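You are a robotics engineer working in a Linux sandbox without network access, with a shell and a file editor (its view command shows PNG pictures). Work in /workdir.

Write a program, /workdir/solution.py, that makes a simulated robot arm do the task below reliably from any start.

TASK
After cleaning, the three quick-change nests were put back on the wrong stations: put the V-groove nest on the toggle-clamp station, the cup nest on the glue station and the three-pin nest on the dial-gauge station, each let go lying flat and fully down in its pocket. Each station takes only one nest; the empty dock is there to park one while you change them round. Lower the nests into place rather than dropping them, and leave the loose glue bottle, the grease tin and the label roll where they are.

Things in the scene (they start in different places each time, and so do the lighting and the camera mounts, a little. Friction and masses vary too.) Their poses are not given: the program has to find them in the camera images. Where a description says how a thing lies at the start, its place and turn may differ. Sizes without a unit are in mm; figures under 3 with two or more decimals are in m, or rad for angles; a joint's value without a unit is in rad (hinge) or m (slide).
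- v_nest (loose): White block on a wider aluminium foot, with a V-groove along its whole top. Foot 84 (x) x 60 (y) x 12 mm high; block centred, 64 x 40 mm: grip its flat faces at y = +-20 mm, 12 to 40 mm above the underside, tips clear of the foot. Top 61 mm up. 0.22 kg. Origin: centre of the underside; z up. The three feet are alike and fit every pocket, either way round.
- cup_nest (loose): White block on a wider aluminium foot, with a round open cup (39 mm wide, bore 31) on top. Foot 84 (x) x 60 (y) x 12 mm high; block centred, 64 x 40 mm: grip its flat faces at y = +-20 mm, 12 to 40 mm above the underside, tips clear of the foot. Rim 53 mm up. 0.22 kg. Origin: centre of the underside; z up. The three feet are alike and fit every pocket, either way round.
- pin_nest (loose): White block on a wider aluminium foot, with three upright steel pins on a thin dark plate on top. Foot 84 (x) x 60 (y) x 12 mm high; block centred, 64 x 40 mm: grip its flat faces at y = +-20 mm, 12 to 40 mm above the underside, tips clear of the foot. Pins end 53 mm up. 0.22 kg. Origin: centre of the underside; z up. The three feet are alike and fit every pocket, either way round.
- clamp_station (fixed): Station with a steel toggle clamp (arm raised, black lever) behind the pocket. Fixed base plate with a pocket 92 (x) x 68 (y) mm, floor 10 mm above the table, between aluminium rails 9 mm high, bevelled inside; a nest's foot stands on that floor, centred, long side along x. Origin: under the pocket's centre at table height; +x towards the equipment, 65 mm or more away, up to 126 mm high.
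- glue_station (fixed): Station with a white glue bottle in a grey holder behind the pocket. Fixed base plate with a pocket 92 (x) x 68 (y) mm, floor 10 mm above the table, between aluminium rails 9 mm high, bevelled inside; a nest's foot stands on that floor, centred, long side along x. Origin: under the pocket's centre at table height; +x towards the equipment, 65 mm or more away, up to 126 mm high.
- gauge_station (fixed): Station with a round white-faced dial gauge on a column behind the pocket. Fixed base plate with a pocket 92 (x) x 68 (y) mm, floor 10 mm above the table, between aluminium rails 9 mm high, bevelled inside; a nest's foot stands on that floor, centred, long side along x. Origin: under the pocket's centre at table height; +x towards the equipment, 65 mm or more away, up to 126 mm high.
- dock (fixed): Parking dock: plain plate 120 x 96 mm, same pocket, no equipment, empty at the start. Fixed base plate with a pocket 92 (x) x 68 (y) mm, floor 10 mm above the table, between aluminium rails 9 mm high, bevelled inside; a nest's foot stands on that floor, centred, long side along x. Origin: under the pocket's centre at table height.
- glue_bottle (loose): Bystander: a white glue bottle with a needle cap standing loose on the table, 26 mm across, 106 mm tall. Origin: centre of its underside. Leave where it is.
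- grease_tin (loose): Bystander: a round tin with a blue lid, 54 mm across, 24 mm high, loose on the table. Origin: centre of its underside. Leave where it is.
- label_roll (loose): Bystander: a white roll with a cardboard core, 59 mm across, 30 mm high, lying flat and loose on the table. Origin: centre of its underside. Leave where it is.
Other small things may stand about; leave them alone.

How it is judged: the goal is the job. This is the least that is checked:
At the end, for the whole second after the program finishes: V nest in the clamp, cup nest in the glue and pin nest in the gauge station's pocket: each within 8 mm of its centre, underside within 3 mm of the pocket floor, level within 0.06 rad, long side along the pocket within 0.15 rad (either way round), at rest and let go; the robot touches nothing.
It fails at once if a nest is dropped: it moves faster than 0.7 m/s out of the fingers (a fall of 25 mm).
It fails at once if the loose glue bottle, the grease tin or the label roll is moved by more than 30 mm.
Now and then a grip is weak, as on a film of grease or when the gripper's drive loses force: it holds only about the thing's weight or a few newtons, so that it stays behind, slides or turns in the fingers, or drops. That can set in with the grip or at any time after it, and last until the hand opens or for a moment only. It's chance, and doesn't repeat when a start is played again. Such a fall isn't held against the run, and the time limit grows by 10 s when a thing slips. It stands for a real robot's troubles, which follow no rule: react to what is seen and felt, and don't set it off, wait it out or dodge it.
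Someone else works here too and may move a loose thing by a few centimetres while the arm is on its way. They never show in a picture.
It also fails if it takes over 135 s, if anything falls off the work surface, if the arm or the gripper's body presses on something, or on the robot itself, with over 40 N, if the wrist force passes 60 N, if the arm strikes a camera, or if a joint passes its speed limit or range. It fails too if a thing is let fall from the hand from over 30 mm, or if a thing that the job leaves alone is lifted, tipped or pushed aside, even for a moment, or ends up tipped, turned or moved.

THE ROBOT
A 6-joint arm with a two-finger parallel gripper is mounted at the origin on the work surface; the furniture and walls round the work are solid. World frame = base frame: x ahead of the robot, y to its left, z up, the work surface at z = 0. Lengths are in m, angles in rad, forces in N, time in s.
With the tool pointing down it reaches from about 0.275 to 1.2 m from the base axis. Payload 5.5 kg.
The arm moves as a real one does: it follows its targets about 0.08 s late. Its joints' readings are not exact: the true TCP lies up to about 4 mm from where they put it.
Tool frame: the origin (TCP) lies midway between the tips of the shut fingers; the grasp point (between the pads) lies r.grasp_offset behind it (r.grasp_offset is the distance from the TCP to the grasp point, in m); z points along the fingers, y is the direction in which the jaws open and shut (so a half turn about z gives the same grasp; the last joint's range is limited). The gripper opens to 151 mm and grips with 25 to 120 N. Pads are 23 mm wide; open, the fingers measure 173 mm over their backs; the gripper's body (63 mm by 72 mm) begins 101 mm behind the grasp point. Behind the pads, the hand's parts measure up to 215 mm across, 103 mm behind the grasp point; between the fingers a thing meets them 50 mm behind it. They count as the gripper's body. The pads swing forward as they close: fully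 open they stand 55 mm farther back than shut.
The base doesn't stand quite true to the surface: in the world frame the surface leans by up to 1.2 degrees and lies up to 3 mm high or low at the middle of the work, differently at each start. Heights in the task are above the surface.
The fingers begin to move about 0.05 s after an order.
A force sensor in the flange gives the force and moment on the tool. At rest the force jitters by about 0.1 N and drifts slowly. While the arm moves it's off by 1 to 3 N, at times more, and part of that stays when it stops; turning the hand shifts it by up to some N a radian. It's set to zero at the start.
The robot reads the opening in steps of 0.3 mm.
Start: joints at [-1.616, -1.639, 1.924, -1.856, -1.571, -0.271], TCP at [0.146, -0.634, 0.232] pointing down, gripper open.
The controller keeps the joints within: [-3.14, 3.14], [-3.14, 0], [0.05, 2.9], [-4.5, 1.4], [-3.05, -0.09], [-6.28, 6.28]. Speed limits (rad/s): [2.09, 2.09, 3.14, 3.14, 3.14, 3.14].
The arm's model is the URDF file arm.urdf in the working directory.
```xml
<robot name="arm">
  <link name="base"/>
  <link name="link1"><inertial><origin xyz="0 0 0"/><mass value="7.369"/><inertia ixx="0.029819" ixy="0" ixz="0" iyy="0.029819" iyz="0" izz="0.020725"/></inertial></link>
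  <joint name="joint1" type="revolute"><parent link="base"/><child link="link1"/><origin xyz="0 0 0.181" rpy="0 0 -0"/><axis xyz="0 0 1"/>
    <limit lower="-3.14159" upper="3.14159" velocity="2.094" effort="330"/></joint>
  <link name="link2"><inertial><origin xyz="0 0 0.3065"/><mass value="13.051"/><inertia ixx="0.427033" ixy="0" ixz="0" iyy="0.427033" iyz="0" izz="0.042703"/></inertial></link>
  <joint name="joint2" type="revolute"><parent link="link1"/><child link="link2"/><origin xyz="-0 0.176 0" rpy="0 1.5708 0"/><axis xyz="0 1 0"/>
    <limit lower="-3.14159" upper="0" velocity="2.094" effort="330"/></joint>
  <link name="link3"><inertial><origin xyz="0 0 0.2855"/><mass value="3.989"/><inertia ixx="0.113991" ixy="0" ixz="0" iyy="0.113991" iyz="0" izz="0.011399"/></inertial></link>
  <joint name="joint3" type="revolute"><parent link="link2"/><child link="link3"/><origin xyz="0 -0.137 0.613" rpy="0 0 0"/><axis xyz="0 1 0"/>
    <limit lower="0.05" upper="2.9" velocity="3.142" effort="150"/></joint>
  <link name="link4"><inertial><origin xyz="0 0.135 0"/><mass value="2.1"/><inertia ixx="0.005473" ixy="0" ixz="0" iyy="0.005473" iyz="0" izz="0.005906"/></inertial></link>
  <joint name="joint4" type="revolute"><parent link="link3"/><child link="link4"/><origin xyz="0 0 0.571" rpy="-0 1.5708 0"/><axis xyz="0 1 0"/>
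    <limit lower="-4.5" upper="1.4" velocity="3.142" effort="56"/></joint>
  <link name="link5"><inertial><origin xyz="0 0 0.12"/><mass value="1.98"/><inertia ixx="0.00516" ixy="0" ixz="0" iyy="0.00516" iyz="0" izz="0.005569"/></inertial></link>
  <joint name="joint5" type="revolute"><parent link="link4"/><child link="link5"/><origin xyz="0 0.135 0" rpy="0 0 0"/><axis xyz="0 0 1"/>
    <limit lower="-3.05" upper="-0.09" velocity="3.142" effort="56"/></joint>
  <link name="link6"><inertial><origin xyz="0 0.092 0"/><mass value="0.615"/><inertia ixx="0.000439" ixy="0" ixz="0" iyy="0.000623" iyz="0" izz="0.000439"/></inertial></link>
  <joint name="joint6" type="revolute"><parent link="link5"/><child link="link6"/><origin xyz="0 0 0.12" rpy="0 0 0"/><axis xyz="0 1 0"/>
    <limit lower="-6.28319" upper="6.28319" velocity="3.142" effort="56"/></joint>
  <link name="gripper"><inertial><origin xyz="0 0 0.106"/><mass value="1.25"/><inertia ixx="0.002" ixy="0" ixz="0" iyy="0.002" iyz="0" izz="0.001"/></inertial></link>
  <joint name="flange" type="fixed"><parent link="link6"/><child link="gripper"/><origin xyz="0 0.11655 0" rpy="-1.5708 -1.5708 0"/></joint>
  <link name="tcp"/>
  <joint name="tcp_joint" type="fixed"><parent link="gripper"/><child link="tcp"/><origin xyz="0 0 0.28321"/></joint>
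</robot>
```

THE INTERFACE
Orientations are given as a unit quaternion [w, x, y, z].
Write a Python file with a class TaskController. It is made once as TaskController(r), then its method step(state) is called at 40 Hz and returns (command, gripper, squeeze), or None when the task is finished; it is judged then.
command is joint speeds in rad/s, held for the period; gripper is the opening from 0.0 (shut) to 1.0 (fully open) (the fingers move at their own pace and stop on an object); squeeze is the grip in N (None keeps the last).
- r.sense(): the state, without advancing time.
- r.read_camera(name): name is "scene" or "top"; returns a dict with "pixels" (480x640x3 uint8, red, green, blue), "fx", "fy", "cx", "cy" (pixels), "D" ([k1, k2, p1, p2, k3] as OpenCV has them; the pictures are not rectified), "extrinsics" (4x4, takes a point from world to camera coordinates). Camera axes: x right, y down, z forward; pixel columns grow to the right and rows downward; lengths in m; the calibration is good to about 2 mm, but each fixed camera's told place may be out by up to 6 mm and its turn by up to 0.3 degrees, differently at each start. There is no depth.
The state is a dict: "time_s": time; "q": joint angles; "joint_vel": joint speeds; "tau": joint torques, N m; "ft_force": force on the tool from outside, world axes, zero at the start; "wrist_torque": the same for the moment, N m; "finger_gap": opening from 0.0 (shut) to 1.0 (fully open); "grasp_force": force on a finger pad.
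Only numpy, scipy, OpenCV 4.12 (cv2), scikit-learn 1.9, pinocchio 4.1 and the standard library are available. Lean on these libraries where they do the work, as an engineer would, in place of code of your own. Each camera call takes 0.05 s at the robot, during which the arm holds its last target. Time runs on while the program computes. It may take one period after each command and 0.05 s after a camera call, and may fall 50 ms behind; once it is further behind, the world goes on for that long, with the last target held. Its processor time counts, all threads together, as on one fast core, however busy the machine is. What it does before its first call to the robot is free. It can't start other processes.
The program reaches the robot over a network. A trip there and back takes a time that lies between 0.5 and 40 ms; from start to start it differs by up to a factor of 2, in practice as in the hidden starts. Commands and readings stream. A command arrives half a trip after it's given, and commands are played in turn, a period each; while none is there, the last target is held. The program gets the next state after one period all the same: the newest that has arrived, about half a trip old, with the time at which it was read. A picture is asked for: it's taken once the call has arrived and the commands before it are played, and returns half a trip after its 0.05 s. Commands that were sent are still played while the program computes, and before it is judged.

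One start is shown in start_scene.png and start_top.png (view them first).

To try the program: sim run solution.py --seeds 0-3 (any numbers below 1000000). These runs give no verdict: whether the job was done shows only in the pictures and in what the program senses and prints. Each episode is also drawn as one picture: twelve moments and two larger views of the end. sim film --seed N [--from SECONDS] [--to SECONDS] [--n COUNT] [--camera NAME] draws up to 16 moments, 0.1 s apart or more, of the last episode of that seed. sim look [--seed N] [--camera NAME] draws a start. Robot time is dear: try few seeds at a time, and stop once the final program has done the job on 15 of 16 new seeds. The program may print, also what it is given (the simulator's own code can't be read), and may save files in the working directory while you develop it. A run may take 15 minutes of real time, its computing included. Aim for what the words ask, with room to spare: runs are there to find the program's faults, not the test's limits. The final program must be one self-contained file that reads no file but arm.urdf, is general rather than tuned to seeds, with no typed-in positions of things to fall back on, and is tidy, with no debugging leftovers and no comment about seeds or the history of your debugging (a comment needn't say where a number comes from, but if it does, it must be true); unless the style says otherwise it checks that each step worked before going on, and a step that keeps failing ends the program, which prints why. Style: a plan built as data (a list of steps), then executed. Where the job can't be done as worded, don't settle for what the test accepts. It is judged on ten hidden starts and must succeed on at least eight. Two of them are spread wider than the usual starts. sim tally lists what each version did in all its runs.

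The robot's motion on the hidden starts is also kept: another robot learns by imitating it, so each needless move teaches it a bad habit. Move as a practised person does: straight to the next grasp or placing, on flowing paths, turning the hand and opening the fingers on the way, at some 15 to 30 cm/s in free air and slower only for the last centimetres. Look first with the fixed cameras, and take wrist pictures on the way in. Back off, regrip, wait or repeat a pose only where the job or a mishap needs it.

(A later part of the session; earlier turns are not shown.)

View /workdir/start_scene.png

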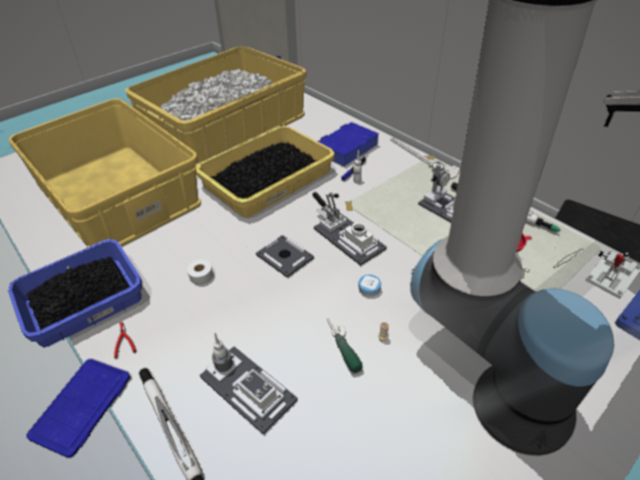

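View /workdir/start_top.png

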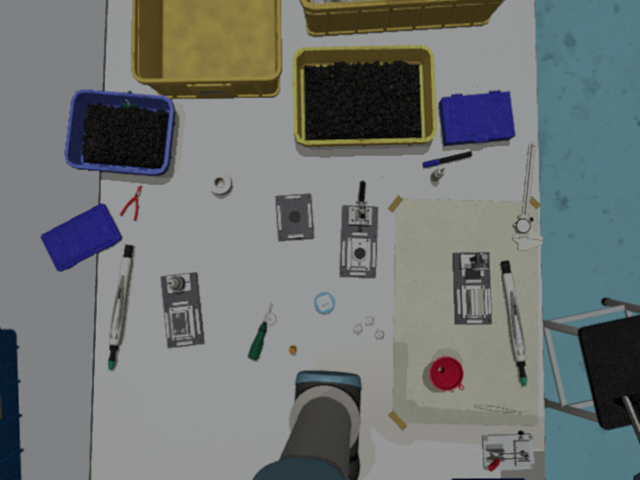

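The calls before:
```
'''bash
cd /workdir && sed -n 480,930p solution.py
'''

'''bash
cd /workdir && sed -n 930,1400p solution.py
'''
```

```text
            i, j = np.unravel_index(best.argmax(), best.shape)
            found.append(pose((xs[i + 16], ys[j + 16], 0), (0, 0, self.YAWS[scores[:, i, j].argmax()])))
            cv2.circle(best, (int(j), int(i)), round(0.08 / self.CELL), -1, -1)
        return found


def cap_edges(picture, outline):
    """Outward normals round a blue cap and how far beyond its expected outline its edge lies, in pixels."""
    normals = ring(1, 48)[:, :2]
    rim = outline[(outline @ normals.T).argmax(0)]
    reach = np.arange(-12, 12.1, 0.5)
    u, v = np.moveaxis(rim[:, None] + reach[:, None] * normals[:, None], -1, 0)
    red, green, blue = (map_coordinates(picture.pixels[..., i], [v, u], float, order=1, cval=np.nan) for i in range(3))
    blueness = 2 * blue - red - green
    inside, outside = blueness[:, :-8], blueness[:, 8:]
    fall = np.nan_to_num(blueness[:, 3:-5] - blueness[:, 5:-3])
    likely = (inside > 25) & (inside < 1.2 * blue[:, :-8]) & (outside < 0.4 * inside)
    peak = np.clip(np.where(likely, fall, 0).argmax(1), 1, fall.shape[1] - 2)
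    before, top, after = (fall[np.arange(len(peak)), peak + i] for i in (-1, 0, 1))
    good = likely[np.arange(len(peak)), peak] & (top > 8) & (top >= before) & (top > after)
    between = (after - before)[good] / (2 * (2 * top - before - after)[good])
    return normals[good], reach[peak[good] + 4] + 0.5 * between


def cap_shift(picture, outline):
    """How far a cap lies from its expected outline, with the covariance; None if it isn't clearly seen."""
    normals, beyond = cap_edges(picture, outline)
    if len(beyond) < 20:
        return None
    shift = np.zeros(2)
    for tolerance in (8, 4, 2, 1, 0.7, 0.7):
        weighted = normals.T / (1 + ((beyond - normals @ shift) / tolerance) ** 4)
        shift = np.linalg.solve(weighted @ normals + 1e-3 * np.eye(2), weighted @ beyond)
    if (np.abs(beyond - normals @ shift) < 0.8).sum() < 18:
        return None
    return shift, 0.3 ** 2 * np.eye(2) + 0.6 ** 2 * np.linalg.inv(weighted @ normals)


def resting_poses():
    """The ways a nest can lie on a flat surface, its middle above the origin."""
    corners = SHAPES["pin_nest"].points
    for turn, spread in (((0, 0, 0), 180), ((1.85, 0, 0), 360), ((0, 1.85, 0), 360), ((np.pi, 0, 0), 180)):
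        for yaw in np.radians(np.arange(0, spread, 15)):
            place = pose(turn=(0, 0, yaw)) @ pose(turn=turn)
            place[:3, 3] = *-apply(place, NEST_MIDDLE)[:2], -apply(place, corners)[:, 2].min()
            yield place


class Neighbourhood:
    """A picture round a point on the table, in which to look for a nest at many shifts at once."""

    def __init__(self, picture, centre, shifts, scenery):
        self.camera = camera = picture.camera
        middle = camera.project(centre + NEST_MIDDLE)
        moves = camera.project(centre + NEST_MIDDLE + shifts) - middle
        half = round(0.065 * camera.focal[0] / np.linalg.norm(centre - camera.position))
        reach = int(np.abs(moves).max()) + 1
        u, v = np.round(middle).astype(int)
        side = 2 * (half + reach) + 1
        self.window = (u - half, v - half, 2 * half + 1, 2 * half + 1)
        self.cells = tuple(np.round(moves + reach).astype(int).T[::-1])
        self.free = map_coordinates(picture.free, (middle + moves).T[::-1], order=0)
        self.size = (fft.next_fast_len(side, True),) * 2
        grey = cv2.getRectSubPix(picture.grey, (side, side), (float(u), float(v)))
        known = detail(draw(camera, (u - half - reach, v - half - reach, side, side), scenery) @ camera.light)
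        strange = np.abs(detail(grey) - known) > 0.04 + 0.7 * cv2.dilate(np.abs(known), None)
        strange &= cv2.getRectSubPix(picture.change, (side, side), (float(u), float(v))) > 0.03
        log = np.log(12 + grey)
        log -= log.mean()
        self.spectra = fft.rfft2([log, log ** 2, np.float32(strange)], self.size)

    def likeness(self, body):
        """For each shift, the correlation with the body's drawing, where the scenery doesn't explain the picture."""
        layers = draw(self.camera, self.window, [body])
        weight = np.float32(layers[..., 4] > 0.6)
        weight /= weight.sum()
        pattern = np.log(12 + np.maximum(layers @ self.camera.light, 0))
        pattern -= (pattern * weight).sum()
        kernels = np.conj(fft.rfft2([weight, weight * pattern / np.sqrt((pattern ** 2 * weight).sum())], self.size))
        mean, square, strange, overlap = (image[self.cells] for image in fft.irfft2(
            [*(self.spectra * kernels[0]), self.spectra[0] * kernels[1]], self.size))
        correlation = overlap / np.sqrt(np.maximum(square - mean ** 2, 0) + 0.002)
        return self.free * (correlation + 0.5) * np.minimum(strange / 0.25, 1)


def likely_poses(pictures, name, centre, radius, scenery, count):
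    """The upright and the toppled poses near a point on the table at which the pictures look most like the nest."""
    line = np.arange(-radius, radius, 0.003)
    shifts = np.stack(np.meshgrid(line, line, [0.0, 0.008], indexing="ij"), -1).reshape(-1, 3)
    views = [Neighbourhood(picture, centre, shifts, scenery) for picture in pictures]
    found = []
    for rest in resting_poses():
        scores = sum(view.likeness((name, pose(centre) @ rest)) for view in views)
        for _ in range(2):
            best = scores.argmax()
            found.append((scores[best], pose(centre + shifts[best]) @ rest))
            scores[np.abs(shifts - shifts[best]).max(1) < 0.03] = -np.inf
    found.sort(key=lambda option: -option[0])
    upright = [place for _, place in found if tilt(place) < 0.1]
    return upright[:count] + [place for _, place in found if tilt(place) > 0.1][:count]


# ------------------------------------------------- what is where

class Survey:
    """Kalman filter over the errors of cameras and joints, the table's plane and the fixtures' places."""

    CAMERA = {"top": np.s_[0:6], "scene": np.s_[6:12]}
    JOINTS, TABLE = np.s_[12:18], np.s_[18:21]
    FIXTURE = {name: np.s_[21 + 3 * i:24 + 3 * i] for i, name in enumerate(FIXTURES)}
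    SPREAD = np.r_[([0.003] * 3 + [0.0025] * 3) * 2, [0.001] * 6, 0.002, 0.01, 0.01, [0.03, 0.03, 0.1] * 4]

    def __init__(self, arm, cameras, rough):
        self.arm, self.cameras = arm, cameras
        self.middle = np.mean([place[:3, 3] for place in rough.values()], 0)
        self.state, self.covariance = np.zeros(len(self.SPREAD)), np.diag(self.SPREAD ** 2)
        self.state[self.JOINTS] = JOINT_ERROR
        for name, place in rough.items():
            self.state[self.FIXTURE[name]] = *(place[:2, 3] - self.middle[:2]), heading(place)
        self.sighted = set()

    @property
    def joint_error(self):
        return self.state[self.JOINTS]

    def table(self, state=None):
        height, *lean = (self.state if state is None else state)[self.TABLE]
        return pose(self.middle + (0, 0, height), (*lean, 0))

    def on_table(self, place):
        """The pose flat on the table below the given one."""
        local = np.linalg.inv(self.table()) @ place
        return self.table() @ pose((*local[:2, 3], 0), (0, 0, heading(local)))

    def fixture(self, name, state=None):
        x, y, yaw = (self.state if state is None else state)[self.FIXTURE[name]]
        return self.table(state) @ pose((x, y, 0), (0, 0, yaw))

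    def project(self, camera, points, state):
        error = state[self.CAMERA[camera.name]]
        return camera.project(points, camera.told @ pose(error[:3], error[3:]))

    def update(self, predict, involved, measured, noise):
        """Take in a measurement unless it is far from what was expected."""
        expected = predict(self.state)
        slopes = np.zeros((len(expected), len(self.state)))
        for i in np.r_[involved]:
            slopes[:, i] = (predict(self.state + 1e-5 * (np.arange(len(self.state)) == i)) - expected) / 1e-5
        surprise = measured - expected
        weight = np.linalg.inv(slopes @ self.covariance @ slopes.T + noise)
        if surprise @ weight @ surprise > 25:
            return False
        blend = self.covariance @ slopes.T @ weight
        self.state = self.state + blend @ surprise
        self.covariance = self.covariance - blend @ slopes @ self.covariance
        for name, camera in self.cameras.items():
            camera.pose = camera.told @ pose(*np.split(self.state[self.CAMERA[name]], 2))
        return True

    def see_fixture(self, camera, name, place):
        middle = 0.0 if name == "dock" else 0.025
        marks = np.array([[middle - 0.03, 0, 0.015], [middle + 0.03, 0, 0.015]])

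        def centre_and_slant(ends):
            return np.r_[ends.mean(0), direction @ (ends[1] - ends[0])]

        def predict(state):
            return centre_and_slant(self.project(camera, apply(self.fixture(name, state), marks), state))

        seen = camera.project(apply(place, marks))
        direction = unit(seen[1] - seen[0])[::-1] * (1, -1)
        if self.update(predict, (self.CAMERA[camera.name], self.TABLE, self.FIXTURE[name]),
                       centre_and_slant(seen), np.diag([0.25, 0.25, 0.2]) ** 2):
            self.sighted.add((camera.name, name))

    def see_caps(self, picture):
        camera = picture.camera
        for joint, frame, points in CAPS:
            def outline(state, part=points):
                place = self.arm.link(picture.q + state[self.JOINTS], joint) @ frame
                return self.project(camera, apply(place, part), state)

            centre = points.mean(0)
            key = (camera.name, joint, *np.round(outline(self.state, centre) / 30))
            found = None if key in self.sighted else cap_shift(picture, outline(self.state))
            yield
            if found and self.update(lambda state: outline(state, centre), (self.CAMERA[camera.name], self.JOINTS),
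                                     outline(self.state, centre) + found[0], found[1]):
                self.sighted.add(key)
            yield


@dataclass
class Nest:
    """Where a nest is, relative to the nearest fixture."""
    fixture: str
    offset: np.ndarray
    status: str = "seen"        # "seen", "placed" (not seen since), "held" or "lost"

    @property
    def known(self):
        return self.status in ("seen", "placed")

    @property
    def seated(self):
        x, y, z = np.abs(self.offset[:3, 3] - SEAT[:3, 3])
        return max(x, y) < 0.0055 and z < 0.004 and tilt(self.offset) < 0.07 and abs(self.offset[1, 0]) < 0.12


class Workbench:
    """The fixtures and the nests, kept up to date from pictures."""

    def __init__(self, arm, finder, pictures):
        top = pictures[0]
        rough, loads = self.identify(top, finder.candidates(top, 7))
        self.survey = Survey(arm, {picture.camera.name: picture.camera for picture in pictures}, rough)
        self.nests = {nest: Nest(fixture, SEAT) for nest, fixture in loads.items()}
        finish(self.digest(pictures, list(GOAL)))
        for fixture in FIXTURES:
            if not any((camera, fixture) in self.survey.sighted for camera in CAMERAS):
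                raise GiveUp(f"the {fixture} cannot be made out in the pictures")
        self.backdrops = pictures       # the table without the nests
        nests = np.array([np.r_[apply(self.where(name), NEST_MIDDLE), 0.06] for name in GOAL])
        for picture in self.backdrops:
            picture.free &= picture.camera.unhidden(nests)

    @staticmethod
    def identify(top, candidates):
        """Tell which candidate is which fixture, and which nest it holds."""
        candidates = [place for place in candidates if Patch(top, ("dock", place)).seen > 0.5]
        if len(candidates) < len(FIXTURES):
            raise GiveUp("the dock and the three stations are not all in view")
        docks = [match([Patch(top, ("dock", place))], [("dock", place)]) for place in candidates]
        rough = {"dock": candidates.pop(int(np.argmax(docks)))}
        stations = []
        for place in candidates:
            ways = [(match([Patch(top, ("any_station", way))], [("any_station", way), ("v_nest", way @ SEAT)]), way)
                    for way in (place, place @ HALF_TURN)]
            stations.append(max(ways, key=lambda way: way[0]))
        stations = [place for _, place in sorted(stations, key=lambda way: -way[0])[:3]]
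        by_nest, by_kind = [], []
        for i, place in enumerate(stations):
            body = ("any_station", place)
            stations[i] = place = finish(fit([Patch(top, body)], body, FLAT, 3, [("v_nest", SEAT)]))
            inner, whole = Patch(top, ("dock", place)), Patch(top, ("clamp_station", place))
            by_nest.append([match([inner], [("any_station", place), (nest, place @ SEAT)]) for nest in GOAL])
            by_kind.append([match([whole], [(kind, place), ("v_nest", place @ SEAT)]) for kind in GOAL.values()])
        kinds = [FIXTURES[i] for i in linear_sum_assignment(by_kind, maximize=True)[1]]
        nests = [list(GOAL)[i] for i in linear_sum_assignment(by_nest, maximize=True)[1]]
        return rough | dict(zip(kinds, stations)), dict(zip(nests, kinds))

    def where(self, name):
        nest = self.nests[name]
        return self.survey.fixture(nest.fixture) @ nest.offset

    def note(self, name, place, status):
        fixture = min(FIXTURES, key=lambda f: np.linalg.norm((self.survey.fixture(f) - place)[:2, 3]))
        self.nests[name] = Nest(fixture, np.linalg.inv(self.survey.fixture(fixture)) @ place, status)

    def scenery(self, name, point=None):
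        """The known bodies other than a nest: all of them, or those that may show in a patch round a point."""
        bodies = [(fixture, self.survey.fixture(fixture)) for fixture in FIXTURES]
        bodies += [(other, self.where(other)) for other, nest in self.nests.items() if other != name and nest.known]
        if point is None:
            return bodies
        return [(other, place) for other, place in bodies
                if SHAPES[other].distances(apply(np.linalg.inv(place), [point]))[0] < 0.085]

    def clearance(self, name, balls):
        """Least distance from the balls to the table, the cameras and the known bodies other than a nest."""
        distances = [SHAPES[other].distances(apply(np.linalg.inv(place), balls[:, :3]))
                     for other, place in self.scenery(name)]
        distances.append(apply(np.linalg.inv(self.survey.table()), balls[:, :3])[:, 2])
        distances += [np.linalg.norm(balls[:, :3] - camera.position, axis=1) - 0.12
                      for camera in self.survey.cameras.values()]
        return (np.min(distances, 0) - balls[:, 3]).min()

    def patches(self, pictures, name, place, least_seen=0.75):
        scenery = self.scenery(name, apply(place, NEST_MIDDLE))
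        patches = [Patch(picture, (name, place), scenery) for picture in pictures]
        return [patch for patch in patches if patch.seen > least_seen]

    def digest(self, pictures, names):
        """Learn from a set of pictures: calibration first, then the named nests."""
        for picture in pictures:
            yield from self.survey.see_caps(picture)
            for fixture in FIXTURES:
                if (picture.camera.name, fixture) not in self.survey.sighted:
                    yield from self.measure_fixture(picture, fixture)
        for name in names:
            if self.nests[name].known:
                yield from self.check(pictures, name)

    def measure_fixture(self, picture, fixture):
        place = self.survey.fixture(fixture)
        riders = [(name, nest.offset) for name, nest in self.nests.items() if nest.fixture == fixture and nest.known]
        for rounds in (4, 4):
            patch = Patch(picture, (fixture, place))
            if patch.seen < 0.85:
                return
            place = yield from fit([patch], (fixture, place), FLAT, rounds, riders)
        if match([patch], [(fixture, place)] + [(name, place @ offset) for name, offset in riders]) > 0.28:
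            self.survey.see_fixture(picture.camera, fixture, place)
            if riders:
                picture.camera.light = patch.light

    def check(self, pictures, name):
        """If a nest is in view, measure it where it is thought to be, or mark it as lost."""
        before, place = self.nests[name], self.where(name)
        patches = self.patches(pictures, name, place)
        if not patches:
            return
        place = yield from fit(patches, (name, place), FLAT, 6)
        score = match(patches, [(name, place)])
        if self.nests[name] is before:
            self.note(name, place, "seen")
            if score < 0.1 or (before.seated and not (score > 0.25 and self.nests[name].seated)):
                self.nests[name].status = "lost"

    def best_fits(self, pictures, name, places, probes, rounds):
        """The poses that a nest settles into from the given ones, each with its gain, best first."""
        fitted = []
        for place in places:
            patches = self.patches(pictures, name, place)
            if patches:
                place = finish(fit(patches, (name, place), probes if len(patches) > 1 else FLAT, rounds))
                sunk = self.clearance(name, np.c_[apply(place, NEST_CORE), np.zeros(len(NEST_CORE))]) <= 0
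                fitted.append((gain(patches, (name, place)) * (0.4 if sunk else 1.0), place))
        return sorted(fitted, key=lambda option: -option[0]) or [(-np.inf, self.where(name))]

    def locate(self, pictures, name, radius):
        """Search for a lost nest round the place where it was last known to be; False if it isn't there."""
        for picture, backdrop in zip(pictures, self.backdrops):
            picture.compare(backdrop)
        centre = self.survey.on_table(self.where(name))[:3, 3]
        seats = [self.survey.fixture(fixture) @ SEAT for fixture in FIXTURES]
        options = [seat for seat in seats if np.linalg.norm(seat[:3, 3] - centre) < radius]
        options += likely_poses(pictures, name, centre, radius, self.scenery(name), 7)
        options = [place for _, place in self.best_fits(pictures, name, options, FREE, 3)[:4]]
        score, place = self.best_fits(pictures, name, options, FREE, 5)[0]
        for _ in range(2):      # a fit can stick at the wrong distance along the slanting camera's line of sight
            sight = unit(place[:3, 3] - self.survey.cameras["scene"].position)
            options = [pose(sight * along) @ place for along in (-0.012, 0, 0.012)]
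            score, place = self.best_fits(pictures, name, options, FREE, 6)[0]
        if tilt(place) < 0.25:  # shadows can make a nest that stands flat on the table look tilted
            flat_score, flat = self.best_fits(pictures, name, [self.survey.on_table(place)], FLAT, 5)[0]
            if flat_score > 0.85 * score:
                place = flat
        if score > LEAST_GAIN:
            self.note(name, place, "seen")
        return score > LEAST_GAIN


# ------------------------------------------------- paths

CRUISE, ACCELERATION, TURN_RATE = 0.30, 0.9, 1.2
OVERTRAVEL = 0.006      # how far below the expected floor a nest may be lowered in search of it
CORNER = 0.09           # how far from a corner its rounding begins
LEAST_REACH = 0.32      # paths bend round the robot's base at this radius


def rounded(corners):
    """Points 1 mm apart along a line through the corners, rounded at each."""
    corners = [corners[0]] + [b for a, b in zip(corners, corners[1:]) if np.linalg.norm(b - a) > 1e-4]
    lengths = np.linalg.norm(np.diff(corners, axis=0), axis=1)
    room = np.minimum(CORNER, lengths / 2)
    if len(room):
        room[[0, -1]] = np.clip(lengths[[0, -1]] - 0.04, 0.3 * lengths[[0, -1]], None).clip(max=CORNER)
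    share = np.linspace(0, 1, 40)[:, None]
    points = [corners[0]]
    for i in range(1, len(corners) - 1):
        back, ahead = unit(corners[i - 1] - corners[i]) * room[i - 1], unit(corners[i + 1] - corners[i]) * room[i]
        points += list(corners[i] + (1 - share) ** 2 * back + share ** 2 * ahead)
    points = np.array(points + [corners[-1]])
    run = np.r_[0, np.cumsum(np.linalg.norm(np.diff(points, axis=0), axis=1))]
    even = np.linspace(0, run[-1], max(int(run[-1] / MM), 3))
    points = np.transpose([np.interp(even, run, column) for column in points.T])
    radius = np.hypot(points[:, 0], points[:, 1])
    least = min(LEAST_REACH, radius[0], radius[-1])
    push = uniform_filter1d(np.maximum(least - radius, 0), 80, mode="nearest")
    push -= np.linspace(push[0], push[-1], len(push))
    points[:, :2] *= (1 + push / radius)[:, None]
    return points


def trajectory(start, vias, end, speed_near_end):
    """The hand's difference() from the start, period by period, along a rounded path; it turns on the way."""
    points = rounded([start[:3, 3], *vias, end[:3, 3]])
    steps = np.maximum(np.linalg.norm(np.diff(points, axis=0), axis=1), 1e-9)
    run = np.r_[0, np.cumsum(steps)]
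    turn = difference(start, end)[3:]
    free = points[:, 2] > min([points[:, 2].max()] + [via[2] for via in vias[:2]]) - 0.07
    progress = np.cumsum(np.r_[0, np.linalg.norm(np.diff(points[:, :2], axis=0), axis=1) + 0.1 * steps] * free + 1e-12)
    progress = (progress - progress[0]) / (progress[-1] - progress[0])
    progress = progress ** 2 * (3 - 2 * progress)
    bend = np.linalg.norm(np.gradient(np.gradient(points, run, axis=0), run, axis=0), axis=1)
    speed = np.minimum.reduce([np.full(len(run), CRUISE), np.sqrt(1.5 * ACCELERATION / (bend + 1e-6)),
                               TURN_RATE / (np.linalg.norm(turn) * np.gradient(progress, run) + 1e-6),
                               speed_near_end(run[-1] - run)])
    speed[0] = 0
    squared, gained = speed ** 2, 2 * ACCELERATION * run
    squared = np.minimum.accumulate(squared - gained) + gained
    squared = np.minimum.accumulate((squared + gained)[::-1])[::-1] - gained
    speed = np.sqrt(np.maximum(squared, 0))
    times = np.r_[0, np.cumsum(2 * steps / np.maximum(speed[1:] + speed[:-1], 1e-4))]
    ticks = np.arange(-2, times[-1] / DT + 3) * DT
    samples = np.transpose([np.interp(ticks, times, column) for column in (*points.T, progress)])
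    samples = uniform_filter1d(samples, 5, axis=0, mode="nearest")
    return np.c_[samples[:, :3] - start[:3, 3], np.outer(samples[:, 3], turn)]


def stopping(left):
    return np.sqrt(0.9 * left)


def feeling(left):
    """Speed for going down round a nest, low enough at the end to stop for anything in the way."""
    return np.minimum(stopping(left), 0.058 + 6 * np.maximum(left - 0.035, 0))


def landing(left, slide):
    """Speed for lowering a nest that may have slid down in the fingers by as much as `slide`."""
    height = left - OVERTRAVEL
    return np.clip(0.007 + 2.8 * height, 0.012, 0.040) + 6 * np.maximum(height - slide, 0)


# ------------------------------------------------- the plan

@dataclass(frozen=True)
class Step:
    action: str
    nest: str = None
    fixture: str = None

    def __str__(self):
        return " ".join(filter(None, (self.action, self.nest, self.fixture if self.action == "place" else None)))


def moves_in_order(bench, order, barred):
    """(nest, fixture) moves that finish the job, parking a nest whenever no station is free; None if stuck."""
    taken = {name: nest.fixture for name, nest in bench.nests.items()
             if np.all(np.abs(nest.offset[:2, 3]) < (0.10, 0.08))}
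    left = [name for name in order if not (bench.nests[name].seated and taken[name] == GOAL[name])]
    left.sort(key=lambda name: bench.nests[name].seated)
    moves = []

    def possible(name, fixture):
        unmoved_stray = not bench.nests[name].seated and name not in dict(moves)
        return (all(other == name or there != fixture for other, there in taken.items())
                and not (unmoved_stray and (name, fixture) in barred))
```

```text

    while left:
        options = [(name, GOAL[name]) for name in left]
        options += [(name, fixture) for name in left if name not in dict(moves) for fixture in FIXTURES[::-1]
                    if not (bench.nests[name].seated and taken[name] == fixture)]
        move = next((option for option in options if possible(*option)), None)
        if move is None:
            return None
        moves.append(move)
        name, taken[move[0]] = move
        if taken[name] == GOAL[name]:
            left.remove(name)
    return moves


def make_plan(bench, hand_position, barred):
    """The steps that finish the job with the least travel; `barred` holds moves for which there is no room."""
    lost = [Step("find", name) for name, nest in bench.nests.items() if nest.status == "lost"]
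    if lost:
        return lost

    def effort(moves):
        places, route = {name: bench.where(name)[:3, 3] for name in GOAL}, [hand_position]
        for name, fixture in moves:
            route += [places[name], bench.survey.fixture(fixture)[:3, 3]]
            places[name] = route[-1]
        return len(moves), np.linalg.norm(np.diff(route, axis=0), axis=1).sum()

    options = [moves for order in permutations(GOAL) if (moves := moves_in_order(bench, order, barred)) is not None]
    if not options:
        raise GiveUp("a fallen nest lies so that the hand cannot take it and set it upright")
    return [Step(action, *move) for move in min(options, key=effort) for action in ("pick", "place")] + [Step("inspect")]


# ------------------------------------------------- carrying it out

NEST_WEIGHT = 2.2
SQUEEZE = 25.0
TIP_HEIGHT = 0.018      # fingertips above the underside of a gripped nest
CLEAR_HEIGHT = 0.145    # above the table: clears the equipment and the loose bottle
TOUCH = 5.0             # force that counts as contact
PRESS = 14.0            # force that seats a nest which has shifted in the fingers
MOST_SLIDE = {"v_nest": 0.040, "cup_nest": 0.032, "pin_nest": 0.022}     # before it falls out
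MOST_LEAN = 1.1         # of the hand from the vertical
MOST_TRIES = 4
VANTAGE_SHIFTS = sorted(product(np.arange(-4, 5) * 0.05, np.arange(-12, 13) * 0.05), key=np.linalg.norm)


@dataclass(frozen=True)
class Grasp:
    """A grip across the block's sides or its ends, the hand leaning about the jaws' axis."""
    across_ends: bool = False
    lean: float = 0.0
    play: float = 0.040     # by which the fingers open wider than the block

    @property
    def width(self):
        return 0.064 if self.across_ends else 0.040

    @property
    def gap(self):
        return self.width + self.play

    def hand(self, pad_offset):
        """The hand in the nest's frame; the pads' lowest corner is at TIP_HEIGHT."""
        cos, sin = np.cos(self.lean), np.sin(self.lean)
        pads = pose((0.008 * sin, 0, TIP_HEIGHT + pad_offset * cos + PAD_WIDTH / 2 * abs(sin)), (0, self.lean, 0))
        return (pose(turn=(0, 0, self.across_ends * np.pi / 2)) @ pads
                @ pose((0, 0, -pad_offset - pad_setback(self.width)), (np.pi, 0, 0)))


STRAY_GRASPS = [Grasp(ends, lean, 0.024) for ends in (False, True) for lean in np.radians(np.arange(-60, 61, 10))]


@dataclass
class Transfer:
    """How a nest is being moved."""
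    grasp: Grasp
    hand: np.ndarray        # the hand in the nest's frame, as planned
    seat: np.ndarray        # the nest in the frame of the fixture it goes to
    closed: dict = None     # the robot's state when the fingers had closed
    last_held: dict = None  # and when they last pressed on the nest


class TaskController:
    def __init__(self, r):
        self.robot = r
        self.arm, self.finder = Arm(), PocketFinder()
        self.cameras, self.bench = {}, None
        self.state = self.q = self.speeds = None
        self.gap = FULL_GAP
        self.forces = deque(maxlen=12)
        self.thoughts = deque()
        self.transfer = None
        self.failures, self.failed_grasps, self.barred = Counter(), Counter(), set()
        self.script = self.run()

    def step(self, state):
        self.state = dict(state, q=np.array(state["q"]))
        self.forces.append(np.array(state["ft_force"]))
        if self.q is None:
            self.q = np.array(state["q"])
        self.speeds = next(self.script, None)
        if self.speeds is None:
            return None
        self.think(3)
        return self.speeds, self.gap / FULL_GAP, SQUEEZE

    def run(self):
        """Plan, carry out the steps, and plan anew after a mishap."""
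        try:
            self.bench = Workbench(self.arm, self.finder, self.take_pictures())
            while True:
                plan = make_plan(self.bench, self.hand[:3, 3], self.barred)
                print("plan:", "; ".join(map(str, plan)))
                try:
                    for step in plan:
                        yield from getattr(self, step.action)(step)
                    if step.action == "inspect":
                        print("done: each nest is seated on its station")
                        return
                except Mishap as mishap:
                    print(f"{self.state['time_s']:.1f} s, {step}: {mishap}")
                    self.failures[step] += 1
                    if self.failures[step] >= MOST_TRIES:
                        raise GiveUp(f"'{step}' failed {MOST_TRIES} times; last: {mishap}") from mishap
        except GiveUp as reason:
            print("giving up:", reason)

    # Looking

    def take_pictures(self):
        pictures = []
        for name in CAMERAS:
            reading, state = self.robot.read_camera(name), self.robot.sense()
            if name not in self.cameras:
                self.cameras[name] = Camera(name, reading)
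            q = np.array(state["q"])
            balls = self.arm.balls(q, min(state["finger_gap"], 1.0) * FULL_GAP)
            pictures.append(Picture(self.cameras[name], reading["pixels"], q, balls))
        return pictures

    def glance(self):
        """Take pictures now, and work through them a little in each period to come."""
        names = [name for name, nest in self.bench.nests.items() if nest.known]
        self.thoughts.append(self.bench.digest(self.take_pictures(), names))

    def think(self, rounds=np.inf):
        while self.thoughts and rounds > 0:
            rounds -= 1
            if next(self.thoughts[0], True):
                self.thoughts.popleft()

    # Moving

    @property
    def hand(self):
        """The commanded hand pose, by the joints' readings."""
        return self.arm.hand(self.q)

    def true_hand(self, q):
        return self.arm.hand(q + self.bench.survey.joint_error)

    def by_readings(self, target):
        """The pose by the joints' readings at which the hand truly is at the target."""
        return self.arm.hand(self.arm.solve(target, self.q) - self.bench.survey.joint_error)

    def command(self, target):
        speeds = (self.arm.solve(target, self.q) - self.q) / DT
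        speeds /= max(1.0, (np.abs(speeds) / (0.8 * self.arm.model.velocityLimit)).max())
        self.q = self.q + speeds * DT
        return speeds

    @staticmethod
    def hold(seconds):
        for _ in range(round(seconds / DT)):
            yield np.zeros(6)

    def brake(self):
        for speeds in np.linspace(self.speeds, np.zeros(6), 9)[1:]:
            self.q = self.q + speeds * DT
            yield speeds

    def steady_force(self):
        """The force sensor's reading a moment ago, as the zero for contact forces."""
        return np.mean(list(self.forces)[:8], 0)

    def route(self, start, end, clear_height, along_fingers):
        """The corners of the way up, across and down; a short step aside needs only a small lift."""
        change = difference(start, end)
        sideways, turning = np.linalg.norm(change[:2]), np.linalg.norm(change[3:])
        if sideways < 0.012 and turning < 0.2 and abs(change[2]) > 0.03:
            return []
        level = clear_height + max(self.bench.survey.on_table(place)[2, 3] for place in (start, end))
        if sideways < 0.04 and turning < 0.3 and self.gap == 0:
            level = max(start[2, 3], end[2, 3]) + 0.04
        vias = [np.r_[start[:2, 3], max(level, start[2, 3])]]
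        if along_fingers and lean(end) > 0.1:
            entry = end[:3, 3] - 0.06 * end[:3, 2]
            return vias + [np.r_[entry[:2], level], entry]
        return vias + [np.r_[end[:2, 3], level]] if end[2, 3] < level else vias

    def glide(self, aim, clear_height, speed_near_end=stopping, interrupt=lambda left: False, along_fingers=False):
        """Move to aim(), following changes of the aim; False if interrupt(way left) says stop."""
        start, end = self.hand, self.by_readings(aim())
        path = trajectory(start, self.route(start, end, clear_height, along_fingers), end, speed_near_end)
        run = np.cumsum(np.linalg.norm(np.diff(path[:, :3], axis=0), axis=1))
        correction = np.zeros(6)
        for change, gone in zip(path[1:], run):
            if interrupt(run[-1] - gone):
                return False
            if gone > 0.015:
                correction += 0.12 * (difference(end, self.by_readings(aim())) - correction)
            yield self.command(displaced(start, change + correction))
        return True

    def give_way(self, force, sink):
        """One period's move: yield to a sideways force while going down at the given speed."""
        excess = np.linalg.norm(force[:2]) - 2.0 - 0.3 * max(force[2], 0)
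        velocity = np.r_[unit(force[:2]) * np.clip(excess / 400, 0, 0.015), -np.clip(sink, -0.012, 0.015)]
        return self.command(displaced(self.hand, np.r_[velocity * DT, 0, 0, 0]))

    def ease(self, lift):
        """Give up the distance by which the target runs ahead of the hand, so that a contact stays light."""
        hand = self.arm.hand(self.state["q"])
        return self.command(displaced(self.hand, np.r_[0, 0, hand[2, 3] - self.hand[2, 3] + lift, 0, 0, 0]))

    @staticmethod
    def nearer_way(aim, start):
        """Nothing or a half turn about z, whichever brings the aim's y axis nearer to that of the start."""
        return np.eye(4) if aim[:3, 1] @ start[:3, 1] > 0 else HALF_TURN

    # Gripping

    @property
    def opening(self):
        return self.state["finger_gap"] * FULL_GAP

    def open_fingers(self):
        grasp = self.transfer.grasp
        self.gap = grasp.gap
        for _ in range(round(1.0 / DT)):
            if self.opening > grasp.width + 0.012:
                return
            yield np.zeros(6)
        raise GiveUp("the fingers do not open")

    def close_fingers(self):
        """Close briskly, then gently, with the hand yielding if the nest stands against a rail."""
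        width = self.transfer.grasp.width
        self.gap = width + 0.010
        yield np.zeros(6)
        self.glance()
        zero = self.forces[-1]
        shut_for = 0.0
        for _ in range(round(2.0 / DT)):
            force = self.forces[-1] - zero
            if shut_for > (0.0 if self.state["grasp_force"] > 0.7 * SQUEEZE else 0.2):
                break
            if self.gap < width - 0.002:
                self.gap, shut_for = 0.0, shut_for + DT
            elif self.opening < self.gap + 0.012 and np.linalg.norm(force[:2]) < TOUCH:
                self.gap -= 0.05 * DT
            yield self.give_way(force, min(TOUCH - force[2], 0) / 2200)
        self.gap = 0.0

    def choose_transfer(self, step):
        """The plain grasp for a seated nest; for a stray one, the grasp with most room at both ends of the move."""
        nest, fixture = self.bench.where(step.nest), self.bench.survey.fixture(step.fixture)

        def in_nest(grasp):
            hand = grasp.hand(self.robot.grasp_offset)
            return hand @ self.nearer_way(nest @ hand, self.hand)

        if self.bench.nests[step.nest].seated:
            return Transfer(Grasp(), in_nest(Grasp()), SEAT @ self.nearer_way(fixture, nest))
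        options = []
        for grasp, seat in product(STRAY_GRASPS, (SEAT, SEAT @ HALF_TURN)):
            hand = in_nest(grasp)
            ends = (nest @ hand, fixture @ seat @ hand)
            if max(map(lean, ends)) > MOST_LEAN or abs(ends[0][2, 1]) > 0.5:
                continue
            q, room = self.q, 0.008
            for end in ends:
                q = self.arm.solve(end, q)
                room = min([room if self.arm.allows(q, end) else -1.0]
                           + [self.bench.clearance(step.nest, self.arm.balls(q, gap, first_joint=2))
                              for gap in (grasp.width, grasp.gap)])
            awkward = (2 * abs(grasp.lean) + lean(ends[0]) + 0.3 * np.linalg.norm(difference(*ends)[3:])
                       + 2 * grasp.across_ends + 6 * self.failed_grasps[step.nest, grasp.across_ends])
            if room > -0.004:
                options.append((room - awkward * MM, Transfer(grasp, hand, seat)))
        if not options:
            self.barred.add((step.nest, step.fixture))
            raise Mishap(f"no grasp has room both here and at the {step.fixture}")
        return max(options, key=lambda option: option[0])[1]

    def grip(self, name):
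        """The hand's pose in the frame of the held nest, which the jaws have centred and lined up."""
        hand = self.transfer.hand.copy()
        position = (np.linalg.inv(self.bench.where(name)) @ self.true_hand(self.transfer.closed["q"]))[:3, 3]
        hand[:3, 3] = position - hand[:3, 1] * (position @ hand[:3, 1])
        return hand

    def carried(self, name, state):
        """The pose of the held nest."""
        return self.true_hand(state["q"]) @ np.linalg.inv(self.grip(name))

    def fingers_empty(self):
        """Whether the pads have pressed on nothing for a moment; notes when they last held something."""
        if self.state["grasp_force"] > 0.3 and self.opening > 0.010:
            self.transfer.last_held = self.state
        return self.state["time_s"] - self.transfer.last_held["time_s"] > 0.09

    def feels_slip(self):
        """A nest that shifts changes the pads' force, or lets them close a little further."""
        return (abs(self.state["grasp_force"] / SQUEEZE - 1.03) > 0.08
                or self.opening < self.transfer.closed["finger_gap"] * FULL_GAP - 0.0008)

    # The steps

    def pick(self, step):
        """Go down round the nest and close on it."""
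        name, nests = step.nest, self.bench.nests
        self.transfer = transfer = self.choose_transfer(step)
        self.gap = transfer.grasp.gap

        def in_doubt():
            return any(nest.status == "lost" for nest in nests.values())

        def interrupt(left):
            return in_doubt() or (left < 0.055 and np.linalg.norm(self.forces[-1] - self.steady_force()) > 1.5 * TOUCH)

        def failed(reason):
            nests[name].status = "lost"
            if not nests[name].seated:
                self.failed_grasps[name, transfer.grasp.across_ends] += 1
            return Mishap(reason)

        if not (yield from self.glide(lambda: self.bench.where(name) @ transfer.hand, CLEAR_HEIGHT, feeling,
                                      interrupt, along_fingers=True)):
            if in_doubt():
                yield from self.brake()
                raise Mishap("a nest is not where it should be")
            yield self.ease(0.004)
            raise failed("the fingers met something on the way down")
        self.think()
        nests[name].status = "held"
        yield from self.close_fingers()
        if abs(self.opening - transfer.grasp.width) > 0.006:
            yield from self.open_fingers()
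            raise failed("the fingers did not close on the block")
        transfer.closed = transfer.last_held = self.state

    def place(self, step):
        """Carry the nest over, lower it into the pocket and let go; later pictures check how it sits."""
        name, survey, seat = step.nest, self.bench.survey, self.transfer.seat
        slipped, rise = False, 0.0

        def aim():
            return survey.fixture(step.fixture) @ pose((0, 0, rise - OVERTRAVEL)) @ seat @ self.grip(name)

        def interrupt(left):
            nonlocal slipped, rise
            lifted = self.carried(name, self.state)[2, 3] > self.bench.where(name)[2, 3] + 0.005
            slipped = slipped or (lifted and self.feels_slip())
            rise = MOST_SLIDE[name] - 0.015 if slipped and left > 0.18 else 0.0     # it may now hang lower
            push = np.linalg.norm(self.forces[-1] - self.steady_force())
            return self.fingers_empty() or left < OVERTRAVEL + 0.003 or (left < 0.055 and push > 3.5 + 60 * left)

        hanging = TIP_HEIGHT + 0.03 * tilt(self.bench.where(name))
        yield from self.glide(aim, CLEAR_HEIGHT + hanging, lambda left: landing(left, MOST_SLIDE[name]), interrupt)
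        if self.fingers_empty():
            yield from self.lose(name)
        yield from self.press_home(name, survey.fixture(step.fixture) @ SEAT)
        self.gap = self.transfer.grasp.gap
        yield np.zeros(6)
        self.think()
        self.glance()
        self.bench.nests[name] = Nest(step.fixture, seat, "placed")
        yield from self.open_fingers()

    def lose(self, name):
        """The fingers are empty: stop, and note where the nest left them."""
        left_at = self.carried(name, self.transfer.last_held)
        moved = left_at[:3, 3] - self.bench.where(name)[:3, 3]
        self.gap = self.transfer.grasp.gap
        yield from self.brake()
        if self.bench.nests[name].seated and np.linalg.norm(moved[:2]) < 0.004 and moved[2] < 0.07:
            self.bench.nests[name].status = "placed"
            yield from self.open_fingers()
            raise Mishap("the nest stayed behind")
        self.bench.note(name, left_at, "lost")
        raise Mishap("the nest slipped out of the fingers")

    def press_home(self, name, floor):
        """Lower by feel until the nest stands on the floor or goes no further."""
        zero, heights = self.steady_force(), deque(maxlen=10)
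        for tick in range(round(8.0 / DT)):
            force = self.forces[-1] - zero
            heights.append((np.linalg.inv(floor) @ self.carried(name, self.state))[2, 3])
            stalled = len(heights) == heights.maxlen and heights[0] - heights[-1] < 0.0003
            down = heights[-1] < (0.003 if force[2] > TOUCH else -0.001 if force[2] > NEST_WEIGHT else -OVERTRAVEL)
            if down or (stalled and force[2] > TOUCH):
                break
            if tick == 0 and force[2] > TOUCH / 2:
                yield self.ease(-0.001)
            else:
                yield self.give_way(force, 0.015 if force[2] < NEST_WEIGHT else (PRESS - force[2]) / 2200)

    def vantage(self, points, cameras_needed, margin):
        """Go up and the shortest way to a pose from which the arm hides none of the points."""
        start = self.hand
        level = pose(turn=(0, 0, np.arctan2(start[0, 1], -start[1, 1]))) @ pose(turn=(np.pi, 0, 0))
        height = max(start[2, 3], self.bench.survey.on_table(start)[2, 3] + CLEAR_HEIGHT)
        best = (-np.inf, start)
        for shift in VANTAGE_SHIFTS:
            x, y = start[:2, 3] + shift
            if any(shift) and not (LEAST_REACH < x < 0.7 and abs(y) < 0.45):
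                continue
            target = displaced(level, np.r_[x, y, height, 0, 0, 0])
            balls = self.arm.balls(self.arm.solve(target, self.q), self.gap)
            room = min((sorted(camera.clearance(point, balls) for camera in self.cameras.values())[-cameras_needed]
                        for point in points), default=np.inf)
            best = max(best, (room, target), key=lambda option: option[0])
            if room > margin:
                break
        if np.linalg.norm((best[1] - start)[:3, 3]) > 0.005:
            yield from self.glide(lambda: best[1], CLEAR_HEIGHT - 0.005)
        yield from self.hold(0.05)

    def find(self, step):
        """Move out of the cameras' way and search for a lost nest."""
        name, bench = step.nest, self.bench
        self.think()
        last = bench.where(name)[:3, 3]
        yield from self.vantage([np.r_[last[:2], NEST_MIDDLE[2]]], 2, 0.12 + 0.07 * self.failures[step])
        pictures = self.take_pictures()
        if not (bench.locate(pictures, name, 0.12) or bench.locate(pictures, name, 0.25)):
            raise Mishap("the nest is nowhere to be seen")
        self.barred -= set(product([name], FIXTURES))

    def inspect(self, step):
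        """Lift the hand clear and see that every nest sits on its own station."""
        self.think()
        unseen = [apply(self.bench.where(name), NEST_MIDDLE) for name, nest in self.bench.nests.items()
                  if nest.status == "placed"]
        yield from self.vantage(unseen, 1, 0.05 + 0.05 * self.failures[step])
        self.glance()
        self.think()
        for name, nest in self.bench.nests.items():
            if not (nest.status == "seen" and nest.seated and nest.fixture == GOAL[name]):
                raise Mishap(f"{name} is not seen to be seated on the {GOAL[name]}")
```

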